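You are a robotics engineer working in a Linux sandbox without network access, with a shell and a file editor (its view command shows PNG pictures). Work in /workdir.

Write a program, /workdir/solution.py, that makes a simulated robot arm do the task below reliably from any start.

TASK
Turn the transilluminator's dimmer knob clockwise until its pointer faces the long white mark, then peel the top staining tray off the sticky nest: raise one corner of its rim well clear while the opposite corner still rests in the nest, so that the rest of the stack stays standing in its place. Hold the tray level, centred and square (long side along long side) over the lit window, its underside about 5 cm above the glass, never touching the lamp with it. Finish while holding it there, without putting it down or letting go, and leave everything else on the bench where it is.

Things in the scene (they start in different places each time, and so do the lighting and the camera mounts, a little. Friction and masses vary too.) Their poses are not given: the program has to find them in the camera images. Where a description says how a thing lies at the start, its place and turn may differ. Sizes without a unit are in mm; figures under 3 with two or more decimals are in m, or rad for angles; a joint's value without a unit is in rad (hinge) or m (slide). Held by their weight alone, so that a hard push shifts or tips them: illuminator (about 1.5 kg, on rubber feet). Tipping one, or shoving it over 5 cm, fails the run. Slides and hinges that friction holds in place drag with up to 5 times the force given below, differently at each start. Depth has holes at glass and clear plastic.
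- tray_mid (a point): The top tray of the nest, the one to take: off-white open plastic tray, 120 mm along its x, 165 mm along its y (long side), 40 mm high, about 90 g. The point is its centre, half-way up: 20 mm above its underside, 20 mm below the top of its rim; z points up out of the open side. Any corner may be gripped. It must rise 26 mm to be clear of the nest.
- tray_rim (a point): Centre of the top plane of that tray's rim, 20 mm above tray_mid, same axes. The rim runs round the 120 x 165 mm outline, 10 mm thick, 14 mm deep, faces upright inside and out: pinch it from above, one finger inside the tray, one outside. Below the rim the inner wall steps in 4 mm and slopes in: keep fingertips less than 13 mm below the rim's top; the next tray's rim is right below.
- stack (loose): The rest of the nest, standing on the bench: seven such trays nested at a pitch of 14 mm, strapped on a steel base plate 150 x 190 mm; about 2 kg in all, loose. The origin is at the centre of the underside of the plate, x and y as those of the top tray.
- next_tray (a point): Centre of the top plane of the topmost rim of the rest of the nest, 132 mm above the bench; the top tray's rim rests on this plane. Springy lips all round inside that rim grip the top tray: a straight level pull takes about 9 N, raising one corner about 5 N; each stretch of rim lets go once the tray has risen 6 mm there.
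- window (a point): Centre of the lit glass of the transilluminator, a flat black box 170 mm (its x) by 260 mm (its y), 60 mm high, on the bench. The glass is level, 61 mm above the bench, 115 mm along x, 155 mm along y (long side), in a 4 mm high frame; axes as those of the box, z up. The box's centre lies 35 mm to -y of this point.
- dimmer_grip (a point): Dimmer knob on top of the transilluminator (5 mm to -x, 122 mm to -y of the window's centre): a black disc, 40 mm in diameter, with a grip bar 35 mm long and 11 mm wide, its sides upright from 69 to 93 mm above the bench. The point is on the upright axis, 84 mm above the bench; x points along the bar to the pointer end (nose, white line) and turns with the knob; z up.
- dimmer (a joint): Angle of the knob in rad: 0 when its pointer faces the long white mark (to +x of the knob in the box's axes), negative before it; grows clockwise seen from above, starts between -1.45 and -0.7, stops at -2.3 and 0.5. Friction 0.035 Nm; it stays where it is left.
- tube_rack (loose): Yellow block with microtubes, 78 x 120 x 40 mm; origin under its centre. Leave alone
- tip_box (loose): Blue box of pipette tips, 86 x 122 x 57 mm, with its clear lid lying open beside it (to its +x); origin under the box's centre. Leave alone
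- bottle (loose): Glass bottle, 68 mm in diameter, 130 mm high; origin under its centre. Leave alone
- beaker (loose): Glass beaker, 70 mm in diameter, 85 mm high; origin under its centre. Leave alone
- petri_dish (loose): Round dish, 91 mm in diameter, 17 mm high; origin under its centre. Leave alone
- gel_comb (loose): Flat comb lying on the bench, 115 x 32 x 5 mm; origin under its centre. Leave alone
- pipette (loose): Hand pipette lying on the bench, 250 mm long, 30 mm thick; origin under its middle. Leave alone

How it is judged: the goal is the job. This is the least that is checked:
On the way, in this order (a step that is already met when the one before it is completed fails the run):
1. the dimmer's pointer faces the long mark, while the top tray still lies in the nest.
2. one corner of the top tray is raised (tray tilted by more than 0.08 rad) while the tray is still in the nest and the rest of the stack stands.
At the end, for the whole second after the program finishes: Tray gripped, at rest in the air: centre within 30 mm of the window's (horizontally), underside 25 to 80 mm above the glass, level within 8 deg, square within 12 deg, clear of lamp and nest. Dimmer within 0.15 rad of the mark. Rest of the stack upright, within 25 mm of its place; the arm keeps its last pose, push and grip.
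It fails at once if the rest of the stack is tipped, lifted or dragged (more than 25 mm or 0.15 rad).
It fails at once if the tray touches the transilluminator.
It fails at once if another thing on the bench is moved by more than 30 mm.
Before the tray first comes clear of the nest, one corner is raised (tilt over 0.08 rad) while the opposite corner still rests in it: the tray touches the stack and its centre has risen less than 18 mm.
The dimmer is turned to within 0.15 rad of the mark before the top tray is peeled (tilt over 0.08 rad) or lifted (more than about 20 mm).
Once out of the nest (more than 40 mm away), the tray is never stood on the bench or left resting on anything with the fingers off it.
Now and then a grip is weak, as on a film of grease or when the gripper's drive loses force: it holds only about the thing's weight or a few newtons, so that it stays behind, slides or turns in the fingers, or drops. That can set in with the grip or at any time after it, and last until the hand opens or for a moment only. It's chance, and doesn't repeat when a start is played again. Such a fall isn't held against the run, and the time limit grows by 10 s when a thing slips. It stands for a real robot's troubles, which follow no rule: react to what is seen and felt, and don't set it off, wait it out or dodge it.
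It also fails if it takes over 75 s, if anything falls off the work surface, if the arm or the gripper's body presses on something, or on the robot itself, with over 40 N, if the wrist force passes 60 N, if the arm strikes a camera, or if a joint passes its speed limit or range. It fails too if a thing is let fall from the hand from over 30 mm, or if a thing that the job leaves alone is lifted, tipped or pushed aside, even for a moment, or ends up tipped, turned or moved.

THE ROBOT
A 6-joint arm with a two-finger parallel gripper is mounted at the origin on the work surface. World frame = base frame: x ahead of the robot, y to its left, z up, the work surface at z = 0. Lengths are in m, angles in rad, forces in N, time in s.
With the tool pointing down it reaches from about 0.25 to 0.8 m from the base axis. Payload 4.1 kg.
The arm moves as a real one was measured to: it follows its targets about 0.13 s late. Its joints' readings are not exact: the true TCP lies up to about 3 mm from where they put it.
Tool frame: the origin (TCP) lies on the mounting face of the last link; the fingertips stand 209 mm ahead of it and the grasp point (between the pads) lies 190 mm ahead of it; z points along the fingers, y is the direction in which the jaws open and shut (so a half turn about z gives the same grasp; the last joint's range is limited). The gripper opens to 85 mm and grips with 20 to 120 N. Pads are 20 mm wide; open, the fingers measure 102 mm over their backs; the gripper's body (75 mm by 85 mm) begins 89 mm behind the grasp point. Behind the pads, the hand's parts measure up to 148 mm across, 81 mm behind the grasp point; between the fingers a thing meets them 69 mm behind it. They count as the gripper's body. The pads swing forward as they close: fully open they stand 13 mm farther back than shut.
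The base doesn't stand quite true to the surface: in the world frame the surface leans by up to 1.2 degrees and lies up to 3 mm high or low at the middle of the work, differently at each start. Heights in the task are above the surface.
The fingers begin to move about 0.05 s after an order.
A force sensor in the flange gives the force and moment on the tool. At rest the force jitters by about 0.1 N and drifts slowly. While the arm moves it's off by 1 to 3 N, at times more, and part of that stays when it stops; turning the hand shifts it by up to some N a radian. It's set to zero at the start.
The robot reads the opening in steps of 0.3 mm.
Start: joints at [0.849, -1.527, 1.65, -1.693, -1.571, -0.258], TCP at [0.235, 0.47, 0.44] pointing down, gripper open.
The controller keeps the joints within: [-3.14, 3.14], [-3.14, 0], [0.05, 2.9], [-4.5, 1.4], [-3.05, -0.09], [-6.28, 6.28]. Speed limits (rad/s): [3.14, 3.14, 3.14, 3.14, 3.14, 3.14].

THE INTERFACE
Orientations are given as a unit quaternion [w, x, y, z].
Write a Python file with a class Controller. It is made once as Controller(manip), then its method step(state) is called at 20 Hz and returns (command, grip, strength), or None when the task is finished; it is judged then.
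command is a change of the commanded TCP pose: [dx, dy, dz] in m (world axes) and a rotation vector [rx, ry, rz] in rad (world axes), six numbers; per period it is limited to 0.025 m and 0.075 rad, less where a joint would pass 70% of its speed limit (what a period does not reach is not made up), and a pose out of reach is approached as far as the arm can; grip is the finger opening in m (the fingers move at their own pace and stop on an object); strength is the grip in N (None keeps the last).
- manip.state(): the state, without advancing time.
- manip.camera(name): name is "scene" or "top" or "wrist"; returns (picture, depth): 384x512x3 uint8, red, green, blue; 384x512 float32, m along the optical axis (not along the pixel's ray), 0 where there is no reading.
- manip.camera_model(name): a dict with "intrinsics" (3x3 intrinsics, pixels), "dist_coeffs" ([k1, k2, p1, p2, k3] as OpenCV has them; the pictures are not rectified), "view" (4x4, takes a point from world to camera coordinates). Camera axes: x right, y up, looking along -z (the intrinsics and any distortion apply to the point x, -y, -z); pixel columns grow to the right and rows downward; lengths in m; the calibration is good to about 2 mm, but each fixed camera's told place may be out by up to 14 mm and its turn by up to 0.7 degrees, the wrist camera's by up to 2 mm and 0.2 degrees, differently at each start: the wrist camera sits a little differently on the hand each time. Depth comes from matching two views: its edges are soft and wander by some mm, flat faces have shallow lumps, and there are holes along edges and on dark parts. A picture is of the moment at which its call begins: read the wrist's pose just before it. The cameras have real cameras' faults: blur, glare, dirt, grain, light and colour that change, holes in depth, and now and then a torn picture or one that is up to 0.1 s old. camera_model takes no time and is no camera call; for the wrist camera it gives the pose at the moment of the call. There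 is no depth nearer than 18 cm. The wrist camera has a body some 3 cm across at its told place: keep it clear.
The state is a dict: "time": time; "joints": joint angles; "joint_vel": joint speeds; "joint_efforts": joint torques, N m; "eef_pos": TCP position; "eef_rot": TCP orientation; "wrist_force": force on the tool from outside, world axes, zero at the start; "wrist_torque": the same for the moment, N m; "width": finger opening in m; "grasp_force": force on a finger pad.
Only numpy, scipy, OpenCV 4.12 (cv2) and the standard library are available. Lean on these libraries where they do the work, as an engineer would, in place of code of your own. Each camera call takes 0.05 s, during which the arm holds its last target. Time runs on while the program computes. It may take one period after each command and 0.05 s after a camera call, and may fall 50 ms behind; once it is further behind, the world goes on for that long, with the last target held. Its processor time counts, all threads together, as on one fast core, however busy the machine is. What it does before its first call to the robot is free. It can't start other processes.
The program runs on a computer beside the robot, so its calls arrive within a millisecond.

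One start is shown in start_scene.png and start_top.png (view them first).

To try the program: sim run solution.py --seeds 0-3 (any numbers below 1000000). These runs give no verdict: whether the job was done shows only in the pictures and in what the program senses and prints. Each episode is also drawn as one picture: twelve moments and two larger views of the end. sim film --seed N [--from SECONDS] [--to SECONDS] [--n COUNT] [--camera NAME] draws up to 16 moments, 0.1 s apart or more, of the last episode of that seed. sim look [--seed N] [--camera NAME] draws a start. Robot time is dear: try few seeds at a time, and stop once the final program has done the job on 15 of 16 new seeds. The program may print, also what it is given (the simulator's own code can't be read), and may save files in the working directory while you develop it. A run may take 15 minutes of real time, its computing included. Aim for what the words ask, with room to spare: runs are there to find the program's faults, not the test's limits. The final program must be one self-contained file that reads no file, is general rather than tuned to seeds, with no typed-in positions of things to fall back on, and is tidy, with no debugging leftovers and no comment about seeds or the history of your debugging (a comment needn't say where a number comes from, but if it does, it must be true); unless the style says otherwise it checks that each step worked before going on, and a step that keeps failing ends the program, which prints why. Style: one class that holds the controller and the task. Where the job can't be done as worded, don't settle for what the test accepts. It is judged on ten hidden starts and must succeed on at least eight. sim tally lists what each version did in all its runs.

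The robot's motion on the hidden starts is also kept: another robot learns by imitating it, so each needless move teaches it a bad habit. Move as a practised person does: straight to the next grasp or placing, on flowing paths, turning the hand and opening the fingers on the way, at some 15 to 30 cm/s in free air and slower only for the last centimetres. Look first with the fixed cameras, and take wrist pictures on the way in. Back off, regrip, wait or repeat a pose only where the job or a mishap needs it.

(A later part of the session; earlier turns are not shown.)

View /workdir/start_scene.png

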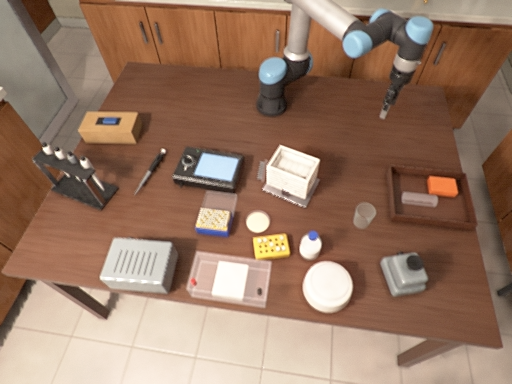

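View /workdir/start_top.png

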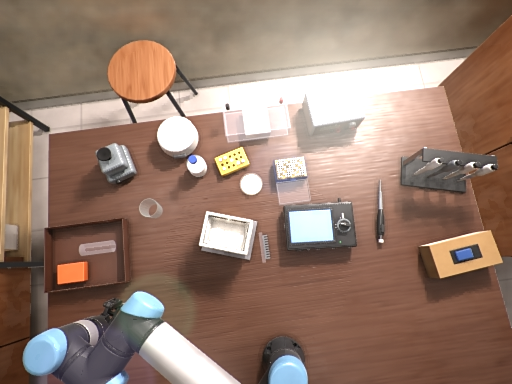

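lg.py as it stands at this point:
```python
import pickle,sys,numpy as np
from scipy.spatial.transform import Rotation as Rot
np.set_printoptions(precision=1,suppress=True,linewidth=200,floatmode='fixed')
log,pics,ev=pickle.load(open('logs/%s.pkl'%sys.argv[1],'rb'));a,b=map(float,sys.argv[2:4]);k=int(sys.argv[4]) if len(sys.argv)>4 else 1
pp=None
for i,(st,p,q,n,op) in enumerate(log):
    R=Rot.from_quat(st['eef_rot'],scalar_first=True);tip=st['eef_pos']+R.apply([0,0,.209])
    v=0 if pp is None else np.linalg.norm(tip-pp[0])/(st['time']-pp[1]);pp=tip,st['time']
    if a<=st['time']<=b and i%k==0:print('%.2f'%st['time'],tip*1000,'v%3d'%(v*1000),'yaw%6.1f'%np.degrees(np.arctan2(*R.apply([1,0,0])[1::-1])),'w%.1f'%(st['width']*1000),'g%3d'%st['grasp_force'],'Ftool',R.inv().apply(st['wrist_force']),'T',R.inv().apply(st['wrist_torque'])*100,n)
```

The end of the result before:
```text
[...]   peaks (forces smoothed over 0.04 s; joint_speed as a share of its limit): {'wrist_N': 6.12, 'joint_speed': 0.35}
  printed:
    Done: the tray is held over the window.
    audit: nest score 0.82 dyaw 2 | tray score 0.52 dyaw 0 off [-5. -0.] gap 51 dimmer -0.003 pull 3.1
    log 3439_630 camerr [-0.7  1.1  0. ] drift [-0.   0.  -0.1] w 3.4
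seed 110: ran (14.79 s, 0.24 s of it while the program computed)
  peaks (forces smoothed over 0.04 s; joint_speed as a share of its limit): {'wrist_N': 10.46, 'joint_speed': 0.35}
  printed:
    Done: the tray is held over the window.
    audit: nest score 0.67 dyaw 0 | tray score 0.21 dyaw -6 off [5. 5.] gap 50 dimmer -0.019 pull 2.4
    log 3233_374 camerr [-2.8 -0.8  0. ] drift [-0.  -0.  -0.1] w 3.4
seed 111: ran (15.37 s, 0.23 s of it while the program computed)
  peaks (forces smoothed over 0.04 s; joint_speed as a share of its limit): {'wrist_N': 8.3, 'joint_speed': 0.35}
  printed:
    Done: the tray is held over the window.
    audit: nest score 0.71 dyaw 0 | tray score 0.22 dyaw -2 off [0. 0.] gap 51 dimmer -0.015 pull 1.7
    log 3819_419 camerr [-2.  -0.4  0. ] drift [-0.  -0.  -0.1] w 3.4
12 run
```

```bash
cd /workdir; python3 lg.py 3290_-94 0 30 | grep -A62 -m1 'present_tray/close_on' | awk 'NR%1==0' | cut -c1-100,118-150; cat solution.py
```

```text
11.36 [606.9 164.1 138.4] v  7 yaw  61.6 w26.1 g  0 Ftool [-0.5 -0.1 -0.9] T [ 0.2 -5.0  0.7] presenait_for
11.46 [606.9 164.1 138.2] v  2 yaw  61.6 w26.1 g  0 Ftool [ 0.2  0.1 -0.1] T [-0.4 -3.1  0.3] presenait_for
11.51 [606.9 164.1 138.2] v  0 yaw  61.6 w20.1 g  0 Ftool [-0.2  0.3 -0.4] T [-1.0 -4.3 -0.3] presenait_for
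11.56 [606.9 164.1 138.2] v  0 yaw  61.6 w12.6 g  0 Ftool [ 0.1  0.0 -0.7] T [-0.2 -2.8  0.9] presenait_for
11.61 [606.9 164.1 138.3] v  3 yaw  61.6 w5.7 g 47 Ftool [-1.5 -2.8 -6.9] T [ 92.9 -60.0  -4.2] pres/wait_for
11.66 [606.9 164.2 138.5] v  3 yaw  61.6 w3.4 g 77 Ftool [-1.0 -2.3 -4.7] T [ 71.3 -36.5  -4.7] presil
11.71 [606.9 164.1 138.5] v  0 yaw  61.6 w3.4 g 77 Ftool [-1.3 -2.0 -5.0] T [ 70.4 -38.9  -4.1] presil
11.76 [606.9 164.1 138.5] v  0 yaw  61.6 w3.4 g 77 Ftool [-0.8 -1.9 -4.2] T [ 65.3 -33.4  -4.7] presil
11.81 [606.9 164.1 138.6] v  1 yaw  61.6 w3.4 g 77 Ftool [-0.4 -0.8 -2.9] T [ 45.8 -14.6  -5.7] presil
11.86 [606.8 164.1 138.7] v  3 yaw  61.6 w5.2 g 55 Ftool [ 0.1 -0.3  0.7] T [18.5  1.5 -3.7] present
11.91 [606.8 164.1 139.2] v 10 yaw  61.6 w9.5 g  4 Ftool [ 0.1 -0.2  0.0] T [16.4 -3.6 -4.4] presenty/let_go/wait_for
11.96 [606.8 164.1 140.3] v 20 yaw  61.6 w10.1 g  0 Ftool [ 0.1 -0.3 -0.2] T [11.6 -0.6 -2.4] presenay/let_go/wait_for
12.01 [606.9 164.2 141.2] v 19 yaw  61.6 w16.0 g  0 Ftool [ 0.0 -0.4 -0.5] T [ 4.3  1.6 -0.5] presenay/let_go/wait_for
12.06 [606.9 164.3 141.8] v 10 yaw  61.6 w23.5 g  0 Ftool [-0.2 -0.4 -0.4] T [ 4.0 -0.4 -0.5] presenay/until
12.11 [606.9 164.3 142.0] v  4 yaw  61.6 w31.0 g  0 Ftool [ 0.1  0.0 -0.5] T [ 4.6  0.8 -0.7] presenay/until
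12.16 [606.9 164.2 142.0] v  1 yaw  61.6 w38.4 g  0 Ftool [-0.1  0.4 -0.7] T [ 2.9 -1.1 -0.6] presenay/until
12.21 [606.8 164.2 142.1] v  0 yaw  61.6 w41.8 g  0 Ftool [-0.2 -0.1 -0.7] T [ 2.2 -2.4  0.9] presen
12.31 [606.9 164.2 142.1] v  0 yaw  61.6 w42.1 g  0 Ftool [ 0.0 -0.2 -0.5] T [ 4.4 -0.4 -0.1] presen
12.36 [607.0 164.2 141.6] v  9 yaw  61.6 w42.1 g  0 Ftool [ 0.3  0.4 -0.3] T [ 5.4  2.5 -1.5] presen
12.41 [607.1 164.2 140.6] v 20 yaw  61.6 w36.1 g  0 Ftool [ 0.7  0.0 -0.5] T [ 1.1 -1.8 -0.3] presen
12.46 [607.2 164.0 139.6] v 20 yaw  61.6 w28.6 g  0 Ftool [-0.2 -0.1  0.6] T [ 1.2 -3.6  0.1] presen
12.51 [607.3 163.8 139.0] v 12 yaw  61.6 w26.1 g  0 Ftool [ 0.2  0.1 -0.2] T [-0.4 -6.1 -0.6] presen
12.56 [607.4 163.8 138.7] v  5 yaw  61.6 w26.1 g  0 Ftool [ 0.2  0.3 -0.4] T [ 0.6 -4.3 -1.3] presenait_for
12.66 [607.4 163.8 138.6] v  1 yaw  61.6 w26.1 g  0 Ftool [ 0.0 -0.2 -0.6] T [ 1.0 -2.9 -0.6] presenait_for
12.71 [607.4 163.8 138.6] v  0 yaw  61.6 w20.1 g  0 Ftool [ 0.2  0.3 -0.4] T [ 0.8 -4.0 -0.1] presenait_for
12.76 [607.4 163.8 138.5] v  0 yaw  61.6 w12.6 g  0 Ftool [ 0.2  0.3 -0.1] T [-0.6 -3.3 -1.5] presenait_for
12.81 [607.4 163.9 138.7] v  2 yaw  61.6 w5.7 g 46 Ftool [-1.6 -3.1 -6.3] T [ 90.8 -61.3  -5.3] pres/wait_for
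12.86 [607.4 163.9 138.8] v  3 yaw  61.6 w3.4 g 77 Ftool [-1.1 -2.2 -4.5] T [ 68.5 -39.4  -7.0] presil
12.91 [607.4 163.9 138.8] v  0 yaw  61.6 w3.4 g 77 Ftool [-1.3 -2.6 -4.4] T [ 69.4 -42.3  -4.6] presil
12.96 [607.4 163.9 138.8] v  0 yaw  61.6 w3.4 g 77 Ftool [-1.1 -2.2 -4.0] T [ 61.3 -37.8  -7.1] presil
13.01 [607.4 163.9 138.9] v  1 yaw  61.6 w3.4 g 77 Ftool [-0.1 -1.5 -1.6] T [43.8 -8.5 -7.2] present
13.06 [607.3 163.9 139.0] v  3 yaw  61.6 w3.4 g 76 Ftool [ 0.6 -1.0  1.4] T [36.0 13.2 -4.1] present
13.11 [607.2 163.9 139.5] v 10 yaw  61.6 w3.4 g 76 Ftool [ 0.7 -1.2  1.5] T [49.7  9.4 -4.3] present
13.16 [607.1 163.9 140.5] v 19 yaw  61.6 w3.4 g 76 Ftool [ 0.3 -1.7  1.1] T [55.2  8.3 -4.8] present
13.21 [607.0 164.0 141.9] v 28 yaw  61.6 w3.4 g 76 Ftool [ 0.3 -1.0  2.1] T [51.3 10.9 -3.7] present
13.26 [607.0 164.0 143.6] v 34 yaw  61.6 w3.4 g 76 Ftool [ 0.5 -0.9  1.3] T [50.3 -2.1 -4.3] present
13.31 [607.1 164.0 145.6] v 39 yaw  61.6 w3.4 g 76 Ftool [-2.4  0.4  0.7] T [ 13.9 -54.1  -9.6] presil
13.36 [607.1 164.0 147.5] v 38 yaw  61.6 w3.4 g 76 Ftool [-1.3 -0.7  1.3] T [ 23.3 -56.8  -8.4] presil
13.41 [607.0 164.1 149.5] v 38 yaw  61.5 w3.4 g 76 Ftool [-1.8 -0.8  0.4] T [ 24.3 -59.8 -11.5] presil
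13.46 [607.0 164.2 151.5] v 39 yaw  61.5 w3.4 g 76 Ftool [-2.6  0.4  0.6] T [ -5.0 -64.7  -7.0] presil
13.51 [607.0 164.4 153.4] v 39 yaw  61.5 w3.4 g 76 Ftool [-2.3  1.0  0.5] T [ -7.5 -62.0  -8.7] presil
13.56 [607.0 164.6 155.4] v 40 yaw  61.4 w3.4 g 76 Ftool [-1.8  0.5  0.6] T [-10.4 -31.6  -4.6] presil
13.61 [606.9 164.9 157.4] v 39 yaw  61.4 w3.4 g 74 Ftool [-0.9 -0.1  0.9] T [  1.9 -17.5  -2.7] presil
13.66 [606.9 165.2 159.3] v 38 yaw  61.4 w5.2 g 56 Ftool [-1.3  0.3  1.1] T [  2.3 -16.9  -5.0] presil
13.71 [606.8 165.6 161.1] v 37 yaw  61.3 w9.5 g  4 Ftool [ 0.0 -0.5 -0.3] T [18.1 15.4 -0.2] presenty/let_go/wait_for
13.76 [606.7 165.9 162.7] v 32 yaw  61.3 w3.1 g 73 Ftool [-0.1  0.2  0.0] T [16.5  5.8 -0.8] presenty/let_go/wait_for
13.81 [606.7 166.1 163.8] v 21 yaw  61.3 w9.0 g  9 Ftool [ 0.3 -0.2  0.9] T [15.3 14.9 -0.5] presenty/let_go/wait_for
13.86 [606.7 166.2 164.3] v 11 yaw  61.3 w16.5 g  0 Ftool [0.1 0.2 0.2] T [17.2 18.9  0.4] present_tlet_go/wait_for
13.91 [606.7 166.3 164.5] v  4 yaw  61.3 w24.0 g  0 Ftool [ 0.0 -0.2  0.1] T [17.4 18.7 -1.1] presenay/until
13.96 [606.7 166.2 164.6] v  2 yaw  61.2 w31.5 g  0 Ftool [ 0.0 -0.1  0.1] T [17.2 19.3 -1.4] presenay/until
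14.01 [606.7 166.2 164.7] v  1 yaw  61.2 w39.0 g  0 Ftool [-0.1 -0.2  0.4] T [17.0 18.9  0.1] presenay/until
14.06 [606.7 166.2 164.7] v  0 yaw  61.2 w41.8 g  0 Ftool [ 0.1 -0.0  0.4] T [16.8 18.8  1.3] presen
14.16 [606.7 166.1 164.7] v  0 yaw  61.2 w42.1 g  0 Ftool [-0.1 -0.1  0.3] T [19.4 20.4 -0.3] presen
14.21 [606.7 166.2 164.3] v  7 yaw  61.3 w42.1 g  0 Ftool [-0.4 -0.4  0.3] T [20.1 22.8 -0.0] presen
14.26 [606.7 166.1 163.1] v 24 yaw  61.3 w42.1 g  0 Ftool [-0.4 -0.0  0.3] T [19.8 22.1  0.5] presen
14.31 [606.8 165.9 161.0] v 40 yaw  61.3 w42.1 g  0 Ftool [ 0.6  0.4 -0.4] T [17.9 20.5 -0.4] presen
14.36 [606.9 165.4 158.3] v 56 yaw  61.4 w42.1 g  0 Ftool [ 0.6  0.1 -1.2] T [14.2 13.6 -1.1] presen
14.41 [607.0 164.8 155.1] v 64 yaw  61.4 w42.1 g  0 Ftool [ 0.3 -0.1 -0.9] T [11.8  8.0 -1.9] presen
14.46 [607.1 164.2 151.9] v 65 yaw  61.5 w42.1 g  0 Ftool [ 0.3  0.1 -0.9] T [7.5 2.2 0.6] present_t
14.51 [607.2 163.5 149.0] v 58 yaw  61.5 w42.1 g  0 Ftool [-0.7  0.2  0.1] T [ 4.7 -3.5  1.1] presen
14.56 [607.2 163.0 146.9] v 42 yaw  61.5 w36.1 g  0 Ftool [-0.7  0.9  0.4] T [ 0.2 -6.2 -0.5] presen
14.61 [607.3 162.8 145.8] v 23 yaw  61.5 w28.6 g  0 Ftool [-0.4  0.2 -0.8] T [ 1.5 -6.2 -0.3] presen
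14.66 [607.3 162.7 145.2] v 12 yaw  61.5 w26.1 g  0 Ftool [-0.1  0.1 -0.4] T [ 3.6 -3.2 -0.4] presen
"""Set the transilluminator's dimmer, peel the top tray off its nest and hold it over the window."""
import cv2
import numpy as np
from scipy.optimize import least_squares
from scipy.spatial import cKDTree
from scipy.spatial.transform import Rotation
from scipy.special import expit

cv2.setNumThreads(1)

# Robot (m, rad, s, N)
PERIOD = 0.05
LAG = 0.13
TIP = np.array([0.0, 0.0, 0.209])            # fingertips in the tool frame
MAX_SHIFT, MAX_TURN, MAX_JOINT = 0.024, 0.072, 0.10   # per period
SPEED, SLOW, TURN_RATE = 0.26, 0.07, 1.1
PAD_EDGE = np.array([0.010, 0.0007])         # x of the pads' edges, y between them, as depth shows them
EMPTY = 0.002                                # a smaller opening means nothing is held
PAD_GIVE = 8e-5                              # opening lost per newton of grip
REACH = (0.30, 0.74)

# Lamp, in the frame of its window
BOX_HALF = np.array([0.085, 0.130])
BOX_CENTRE = np.array([0.0, -0.035, 0.0])
GLASS_HALF = np.array([0.0575, 0.0775])
GLASS_HEIGHT = 0.061
FRAME_WIDTH = 0.0085
KNOB = np.array([-0.005, -0.122, 0.0])
BAR_TOP, BAR_WIDTH = 0.032, 0.011
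DIMMER_STOP = 2.3                            # how far before the mark it can be
DIMMER_START = -1.07                         # middle of the range it starts in

# Tray, in the frame of its rim's top
TRAY_HALF = np.array([0.060, 0.0825])
TRAY_HEIGHT, RIM_WIDTH, RIM_DEPTH, FLOOR_DEPTH = 0.040, 0.010, 0.014, 0.0373
NEST_HEIGHT = 0.146
# Section as seen from above: (distance outside the outline, height)
TRAY_SECTION = np.array([[0.0, -RIM_DEPTH], [0.0, 0.0], [-RIM_WIDTH, 0.0], [-RIM_WIDTH, -0.011],
                         [-0.0135, -0.012], [-0.022, -FLOOR_DEPTH], [-0.07, -FLOOR_DEPTH]])

# Choices
OPENING, NARROW = 0.042, 0.026
KNOB_GRIP, TRAY_GRIP = 50.0, 80.0
KNOB_BITE, RIM_BITE = 0.015, 0.010           # fingertips below the top of the bar, of the rim
CORNER_GAP = 0.029                           # from the tray's end to the middle of the pads
PEEL_TILT = 0.16
MAX_PULL = 12.0                              # more than the lips need, less than the stack weighs
CARRY_HEIGHT = NEST_HEIGHT + 0.065           # of the rim
HOLD_GAP = 0.050
ATTEMPTS = 6

UP = np.array([0.0, 0.0, 1.0])
ALL_YAWS = np.radians(np.arange(-90, 90, 6))
DOWNWARD = Rotation.from_euler("x", np.pi)


class Mishap(Exception):
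    """A step did not work; it may be tried again."""


class Shifted(Exception):
    """The tray has moved in the fingers, but is still held."""


class Failure(Exception):
    """The job cannot go on."""


class Controller:
    """The task is a generator that yields once a period. It starts strokes, smooth moves of the
    fingertips that add up where they overlap, and step() turns their sum into commands.
    A pose is a pair (position, Rotation)."""

    def __init__(self, manip):
        self.manip = manip
        self.state = manip.state()
        self.clock = 0.0
        self.strokes = []
        self.sent = self.origin = self.goal = self.hand()   # last command; start and end of the strokes
        self.opening, self.strength = self.state["width"], KNOB_GRIP
        self.unloaded = np.zeros(3)                         # wrist force before the fingers closed
        self.rays = {}
        self.pad_points = np.empty((0, 3))
        self.camera_error = np.zeros(3)
        self.level = self.bench = None                      # the bench's lean, and a point on it
        self.lamp = self.lamp_to_nest = None                # pose of the window; rough way on to the nest
        self.dimmer = DIMMER_START
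        self.nest = self.resting = self.tray = None         # the rim at first, when last gripped, and now
        self.corner = self.held = None                      # gripped corner's signs; the rim in the hand
        self.task = self.do_job()

    def step(self, state):
        previous, self.state = self.state["time"], state
        try:
            next(self.task)
        except StopIteration:
            return None
        except Failure as reason:
            print(f"Stopped: {reason}")
            return None
        self.state = self.manip.state()
        self.clock += np.clip(self.state["time"] - previous, PERIOD, 2 * PERIOD)
        return self.command(), self.opening, self.strength

    # ------------------------------------------------------------------ the job

    def do_job(self):
        self.survey()
        yield from self.retry("setting the dimmer", self.set_dimmer)
        yield from self.retry("taking the tray", self.present_tray)
        print("Done: the tray is held over the window.")

    def retry(self, name, action):
        for attempt in range(ATTEMPTS):
            try:
                return (yield from action(attempt > 0))
            except Mishap as reason:
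                print(f"Mishap while {name}: {reason}")
                self.halt()
        raise Failure(f"{name} failed {ATTEMPTS} times")

    def survey(self):
        """The bench from the wrist camera; rough places of lamp and nest from a fixed one."""
        self.level, self.bench = self.fit_bench(self.wrist_cloud())
        area = np.array([[0.15, -0.65], [0.85, 0.65]])
        for camera in ("top", "scene") * 2:
            points = self.cloud(camera, 1)
            level, bench = self.fit_bench(points)
            local = level.inv().apply(points - bench)
            lamp_score, box, lamp_yaw = self.match(local, area, ALL_YAWS, self.lamp_pattern())
            nest_score, rim, nest_yaw = self.match(local, area, ALL_YAWS, self.tray_pattern(NEST_HEIGHT))
            top = local[abs(local[:, 2] - GLASS_HEIGHT - 0.017) < 0.033]
            top = Rotation.from_euler("z", -lamp_yaw).apply(top - box)
            ends = [top[np.linalg.norm((top - sign * (KNOB - BOX_CENTRE))[:, :2], axis=1) < 0.025, 2]
                    for sign in (1, -1)]
            if min(lamp_score, nest_score) < 0.55 or min(map(len, ends)) < 20:
                continue
            knob_rise = np.percentile(ends[0], 80) - np.percentile(ends[1], 80)
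            if abs(knob_rise) > 0.006:
                break
        else:
            raise Failure("the fixed cameras do not show the lamp and the nest")
        turn = self.level * Rotation.from_euler("z", lamp_yaw + np.pi * (knob_rise < 0))
        self.lamp = self.above_bench(level.apply(box), GLASS_HEIGHT) - turn.apply(BOX_CENTRE), turn
        self.nest = (self.above_bench(level.apply(rim), NEST_HEIGHT),
                     self.level * Rotation.from_euler("z", nest_yaw))
        self.lamp_to_nest = self.nest[0] - self.lamp[0]

    def set_dimmer(self, again):
        def see():
            pose, angle = self.see_lamp()
            if angle is not None:
                self.dimmer = angle
            return pose

        def grasp(pose):
            self.lamp = pose
            return self.knob_grasp(self.dimmer)

        if again:
            yield from self.let_go()
        yield from self.approach(self.lamp, see, grasp, KNOB_BITE, 0.105)
        yield from self.sink(self.lamp, see, grasp)
        yield from self.close_on(BAR_WIDTH, KNOB_GRIP)
        yield from self.until(self.stroke(*self.knob_grasp(0.0), ramp=0.35) + LAG)
        yield from self.let_go()
        self.rise(NEST_HEIGHT + 0.08)
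        yield from self.until(self.clock + 0.3)
        for _ in range(ATTEMPTS):
            _, angle = self.see_lamp()
            if angle is not None:
                self.dimmer = angle
                if abs(angle) < 0.07:
                    return
            yield
        raise Mishap(f"the pointer was last seen {self.dimmer:.2f} rad from the mark")

    def present_tray(self, again):
        def grasp(pose):
            self.tray = pose
            return self.rim_grasp()

        if again:
            obstacles = yield from self.recover_tray()
        else:
            # The fixed camera's error is much the same at the nest as it was at the lamp.
            self.nest = self.above_bench(self.lamp[0] + self.lamp_to_nest, NEST_HEIGHT), self.nest[1]
            self.tray = self.nest
            obstacles = np.empty((0, 3))
        self.choose_corner(obstacles)
        if not self.astride(self.rim_grasp()):
            yield from self.approach(self.tray, self.see_tray, grasp, RIM_BITE, 0.09)
        yield from self.sink(self.tray, self.see_tray, grasp)
        if self.resting is None:
            self.nest = self.tray
        self.resting = self.tray
< truncated lines 260-503 >
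...      t = min(time - start, duration)
        share = (run(t) - run(t - duration + ramp)) / (duration - ramp)
        turn = Rotation.from_rotvec(share * spin)
        return pose[0] + share * shift + turn.apply(lever) - lever, turn * pose[1]

    def command(self):
        """The next change of the TCP, kept small enough for the arm to make all of it."""
        while self.strokes and sum(self.strokes[0][:2]) <= self.clock:
            self.origin = self.advance(self.origin, self.strokes.pop(0), np.inf)
        pose = self.origin
        for stroke in self.strokes:
            pose = self.advance(pose, stroke, self.clock)
        tcp = self.place(self.sent, -TIP)
        shift, spin = self.place(pose, -TIP) - tcp, (pose[1] * self.sent[1].inv()).as_rotvec()
        last_joint = spin[2] - np.cross(tcp, shift)[2] / (tcp[:2] @ tcp[:2])
        excess = max(1.0, np.linalg.norm(shift) / MAX_SHIFT, np.linalg.norm(spin) / MAX_TURN,
                     abs(last_joint) / MAX_JOINT)
        shift, spin = shift / excess, spin / excess
        turn = Rotation.from_rotvec(spin) * self.sent[1]
        self.sent = tcp + shift + turn.apply(TIP), turn
        return np.r_[shift, spin]

    def until(self, time, check=None):
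        while self.clock < time - PERIOD / 2:
            yield
            if check:
                check()

    def wait_for(self, condition, timeout):
        deadline = self.clock + timeout
        while not condition() and self.clock < deadline:
            yield

    # ------------------------------------------------------------------ seeing

    def cloud(self, camera, stride):
        """World points, without the smeared readings along depth edges."""
        model = self.manip.camera_model(camera)
        _, depth = self.manip.camera(camera)
        if (camera, stride) not in self.rays:
            rows, columns = np.mgrid[:depth.shape[0]:stride, :depth.shape[1]:stride]
            pixels = np.dstack([columns, rows]).reshape(-1, 1, 2).astype(np.float32)
            x, y = cv2.undistortPoints(pixels, model["intrinsics"], model["dist_coeffs"])[:, 0].T
            self.rays[camera, stride] = np.c_[x, -y, -np.ones_like(x)]
        kernel = np.ones((3, 3), np.uint8)
        spread = cv2.dilate(depth, kernel) - cv2.erode(np.where(depth > 0, depth, np.inf), kernel)
        good = ((depth > 0) & (spread < 0.04 * depth))[::stride, ::stride].ravel()
        local = self.rays[camera, stride][good] * depth[::stride, ::stride].reshape(-1, 1)[good]
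        frame = np.linalg.inv(model["view"])
        return local @ frame[:3, :3].T + frame[:3, 3]

    def wrist_cloud(self):
        """Wrist points, less the error of the camera's mount that the open fingers reveal."""
        position, turn = self.hand()
        points = self.cloud("wrist", 2)
        if abs(self.state["width"] - OPENING) < 0.001 and len(self.pad_points) < 400:
            local = turn.inv().apply(points - position)
            pads = ((abs(local[:, 0] - 0.008) < 0.008) & (abs(abs(local[:, 1]) - OPENING / 2 - 0.003) < 0.007)
                    & (abs(local[:, 2] + 0.017) < 0.010))
            self.pad_points = np.vstack([self.pad_points, local[pads]])
            sides = [self.pad_points[sign * self.pad_points[:, 1] > 0] for sign in (1, -1)]
            if min(map(len, sides)) >= 12:
                edges = [np.median(side[side[:, 0] >= np.median(side[:, 0])], axis=0) for side in sides]
                self.camera_error[:2] = np.clip(np.mean(edges, axis=0)[:2] - PAD_EDGE, -0.0035, 0.0035)
        return points - turn.apply(self.camera_error)

    def fit_bench(self, points):
        """The bench's lean and a point on it."""
        near = (abs(points[:, 2]) < 0.04) & (np.linalg.norm(points[:, :2], axis=1) < 0.8)
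        if near.sum() < 500:
            raise Failure("the bench does not show in depth")
        points = self.thin(points[near], 4000)
        design = np.c_[points[:, :2], np.ones(len(points))]
        keep = np.ones(len(points), bool)
        for band in (0.02, 0.01, 0.006, 0.004, 0.004):
            plane = np.linalg.lstsq(design[keep], points[keep, 2], rcond=None)[0]
            keep = abs(design @ plane - points[:, 2]) < band
        return Rotation.from_rotvec([plane[1], -plane[0], 0.0]), plane[2] * UP

    @staticmethod
    def lamp_pattern():
        """Layers of (lowest, highest, half sizes, bands); a band is (from, to, weight), measured
        outward from the outline."""
        return [(GLASS_HEIGHT - 0.013, GLASS_HEIGHT + 0.015, BOX_HALF, [(-1, 0, 1), (0, 0.02, -1)])]

    @staticmethod
    def tray_pattern(rim):
        return [(rim - 0.021, rim + 0.02, TRAY_HALF,
                 [(-0.012, 0, 0.5), (0.005, 0.02, -0.5), (-1, -0.025, -0.5)]),
                (rim - 0.05, rim - 0.021, TRAY_HALF, [(-1, -0.025, 0.5)])]

    def match(self, points, area, yaws, pattern, cell=0.005):
        """Best (score, centre, yaw) of a pattern on the height map of points in the bench's frame."""
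        shape = np.ceil((area[1] - area[0]) / cell).astype(int)
        cells = np.round((points[:, :2] - area[0]) / cell).astype(int)
        inside = ((cells >= 0) & (cells < shape)).all(axis=1)
        heights = np.full(shape, -1.0)
        np.maximum.at(heights, tuple(cells[inside].T), points[inside, 2])
        radius = int((np.linalg.norm(pattern[0][2]) + 0.02) / cell)
        grid = np.mgrid[-radius:radius + 1, -radius:radius + 1].transpose(1, 2, 0) * cell
        best = (-np.inf, None, None)
        for yaw in yaws:
            turned = grid @ Rotation.from_euler("z", yaw).as_matrix()[:2, :2]
            score = 0.0
            for low, high, half, bands in pattern:
                distance = self.outside(turned, half)
                kernel = 0.0
                for inner, outer, weight in bands:
                    band = (distance > inner) & (distance <= outer)
                    kernel = kernel + weight * band / band.sum()
                layer = ((heights > low) & (heights < high)).astype(np.float32)
                score = score + cv2.filter2D(layer, -1, kernel, borderType=cv2.BORDER_CONSTANT)
            peak = np.unravel_index(score.argmax(), score.shape)
            if score[peak] > best[0]:
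                best = (score[peak], np.r_[area[0] + np.array(peak) * cell, 0.0], yaw)
        return best

    def see_lamp(self):
        """(window pose, dimmer angle) from a wrist picture, None for what does not show. The raised
        frame round the glass gives the pose, the top of the bar the angle."""
        local = self.lamp[1].inv().apply(self.wrist_cloud() - self.lamp[0])
        on_box = (self.outside(local - BOX_CENTRE, BOX_HALF) < 0) & (abs(local[:, 2]) < 0.025)
        if on_box.sum() < 1000:
            return None, None
        height = np.median(local[on_box, 2]) * UP
        local -= height
        bar = local[abs(local[:, 2] - BAR_TOP) < 0.004]
        bar = bar[np.linalg.norm((bar - KNOB)[:, :2], axis=1) < 0.055]

        def in_window(x, points):
            return (points - KNOB - x[:3]) @ Rotation.from_euler("z", x[3]).as_matrix() + KNOB

        def misfit(x, points, softness):
            q = in_window(x, points)
            edge = self.outside(q, GLASS_HALF)
            frame = 0.0035 * expit(edge / softness) - 0.0042 * expit((edge - FRAME_WIDTH) / softness)
            return q[:, 2] - frame

        x = np.zeros(4)
        over_bar = self.height(self.sent[0]) > GLASS_HEIGHT + BAR_TOP
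        if over_bar and len(bar) >= 25:
            x[:2] = np.median(bar - KNOB, axis=0)[:2]
        for softness, margin in ((0.003, 0.014), (0.001, 0.009)):
            q = in_window(x, local)
            near = abs(self.outside(q, GLASS_HALF) - FRAME_WIDTH / 2) < margin
            near &= abs(q[:, 2] - 0.002) < 0.005
            if near.sum() < 400:
                return None, None
            fit = least_squares(misfit, x, x_scale=[1, 1, 1, 10], method="lm", max_nfev=40,
                                ftol=1e-3, args=(self.thin(local[near], 1500), softness))
            x = fit.x
        if np.var(q[near, 2]) - np.var(fit.fun) < 0.001 ** 2:
            return None, None
        turn = Rotation.from_euler("z", x[3])
        pose = self.place(self.lamp, height + KNOB + x[:3] - turn.apply(KNOB)), self.lamp[1] * turn
        bar = (in_window(x, bar) - KNOB)[:, :2]
        bar = bar[np.linalg.norm(bar, axis=1) < 0.024]
        if not over_bar or len(bar) < 25:
            return pose, None
        across, along = np.linalg.eigh(bar.T @ bar)[1].T
        if abs(np.mean(bar @ across)) > 0.003 or np.ptp(bar @ along) < 0.02:
            return pose, None
        return pose, (DIMMER_STOP - np.arctan2(along[1], along[0])) % np.pi - DIMMER_STOP

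    def see_tray(self):
        """Pose of the lying tray from a wrist picture, or None."""
        points = self.wrist_cloud()
        seen = self.fit_tray(points, self.tray)
        if seen is None:
            seen = self.fit_tray(points, self.match_tray(points, self.tray, (-0.08, 0.0, 0.08)))
        return seen

    def match_tray(self, points, guess, yaws):
        """Move a guess of the tray's pose, within its plane, to where the outline fits best."""
        local = guess[1].inv().apply(points - guess[0])
        area = np.array([[-0.15, -0.15], [0.15, 0.15]])
        _, centre, yaw = self.match(local, area, yaws, self.tray_pattern(0.0))
        return self.place(guess, centre), guess[1] * Rotation.from_euler("z", yaw)

    def search_tray(self, points):
        """Pose of the top tray anywhere in view, or None: a flat patch with walls all round."""
        sparse = self.thin(points, 12000)
        tree = cKDTree(sparse)
        floors = []
        for seed in sparse[np.unique(np.round(sparse / 0.025), axis=0, return_index=True)[1]]:
            patch = sparse[tree.query_ball_point(seed, 0.022)]
            if len(patch) < 15:
                continue
            variances, axes = np.linalg.eigh(np.cov(patch.T))
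            normal = axes[:, 0] * np.sign(axes[2, 0])
            if variances[0] > 0.0012 ** 2 or variances[1] < 0.006 ** 2 or normal[2] < 0.6:
                continue
            turn = Rotation.align_vectors([normal], [UP])[0]
            x, y, z = turn.inv().apply(sparse[tree.query_ball_point(seed, 0.11)] - seed).T
            wall = abs(z - FLOOR_DEPTH + 0.006) < 0.012
            sectors = np.histogram(np.arctan2(y[wall], x[wall]), 16, (-np.pi, np.pi))[0]
            floors.append((np.sum(sectors >= 3), seed + FLOOR_DEPTH * normal, turn))
        floors = [floor[1:] for floor in sorted(floors, key=lambda floor: -floor[0]) if floor[0] >= 9]
        for _ in range(6):
            if not floors:
                break
            guess = self.match_tray(points, floors[0], ALL_YAWS)
            seen = self.fit_tray(points, guess)
            if seen is not None and self.is_top_tray(seen):
                return seen
            floors = [floor for floor in floors if np.linalg.norm(floor[0] - floors[0][0]) > 0.03]
        return None

    def see_held_tray(self):
        """Update where the tray sits in the hand."""
        for _ in range(3):
            if self.state["width"] < EMPTY:
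                break
            hand = self.hand()
            points = self.wrist_cloud()
            guess = self.place(hand, self.held[0]), hand[1] * self.held[1]
            pinch = self.place(guess, self.rim_spot())
            for droop in ((0, 0), (0, 0.25), (0.25, 0), (0.2, 0.4), (0.5, 0.2), (0.2, 0.7)):
                axes = np.array([[0.0, -self.corner[0], 0.0], [self.corner[1], 0.0, 0.0]])
                turn = guess[1] * Rotation.from_rotvec(droop @ axes)
                seen = self.fit_tray(points, (pinch - turn.apply(self.rim_spot()), turn))
                if seen is not None and np.linalg.norm(self.place(seen, self.rim_spot()) - hand[0]) < 0.03:
                    self.tray, self.held = seen, self.relative(hand, seen)
                    return
            yield
        if self.state["width"] < EMPTY or self.state["grasp_force"] < 1.0:
            raise Mishap("the tray slipped out of the fingers")
        raise Failure("the tray hangs in the fingers where the wrist camera cannot see it")

    def fit_tray(self, points, guess):
        """Fit the tray's shape to points, starting from a guess; None if it does not fit."""
        local = guess[1].inv().apply(points - guess[0])
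        local = local[(self.outside(local, TRAY_HALF) < 0.008) & (abs(local[:, 2] + 0.018) < 0.035)]
        if len(local) < 600:
            return None
        local = self.thin(local, 900)
        starts, edges = TRAY_SECTION[:-1], np.diff(TRAY_SECTION, axis=0)

        def misfit(x):
            q = (local - x[:3]) @ Rotation.from_rotvec(x[3:]).as_matrix()
            out = self.outside(q, TRAY_HALF) - starts[:, :1]
            up = q[:, 2] - starts[:, 1:]
            along = np.clip((out * edges[:, :1] + up * edges[:, 1:]) / (edges ** 2).sum(1)[:, None], 0, 1)
            return np.hypot(out - along * edges[:, :1], up - along * edges[:, 1:]).min(axis=0)

        fit = least_squares(misfit, np.zeros(6), x_scale=[0.005] * 3 + [0.05] * 3, loss="soft_l1",
                            f_scale=0.0015, max_nfev=15, ftol=3e-3)
        turn = Rotation.from_rotvec(fit.x[3:])
        q = turn.inv().apply(local - fit.x[:3])
        under_rim = (q[:, 2] < -RIM_DEPTH) & (self.outside(q, TRAY_HALF) > -0.011 + 0.35 * (q[:, 2] + RIM_DEPTH))
        good = fit.fun < 0.0025
        if np.mean(good[~under_rim]) < 0.88 or np.mean(good & (q[:, 2] > 0.008 - FLOOR_DEPTH)) < 0.15:
            return None
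        return self.place(guess, fit.x[:3]), guess[1] * turn

    # ------------------------------------------------------------------ geometry

    @staticmethod
    def place(pose, point):
        return pose[0] + pose[1].apply(point)

    @staticmethod
    def relative(frame, pose):
        return frame[1].inv().apply(pose[0] - frame[0]), frame[1].inv() * pose[1]

    @staticmethod
    def mean(poses):
        positions, turns = zip(*poses)
        return np.mean(positions, axis=0), Rotation.concatenate(turns).mean()

    @staticmethod
    def outside(points, half):
        """How far points lie outside a centred rectangle."""
        return np.maximum(abs(points[..., 0]) - half[0], abs(points[..., 1]) - half[1])

    @staticmethod
    def thin(points, count):
        return points[np.linspace(0, len(points) - 1, min(count, len(points))).astype(int)]

    @staticmethod
    def yaw(turn):
        x, y, _ = turn.apply([1.0, 0.0, 0.0])
        return np.arctan2(y, x)

    def flat(self, turn):
        """The level orientation with the same yaw."""
        return self.level * Rotation.from_euler("z", self.yaw(turn))

    def height(self, point):
        return (point - self.bench) @ self.level.apply(UP)

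    def above_bench(self, point, height):
        return point + (height - self.height(point)) * UP

    def tilt(self, pose):
        return np.arccos(min(1.0, pose[1].apply(UP) @ self.level.apply(UP)))
```

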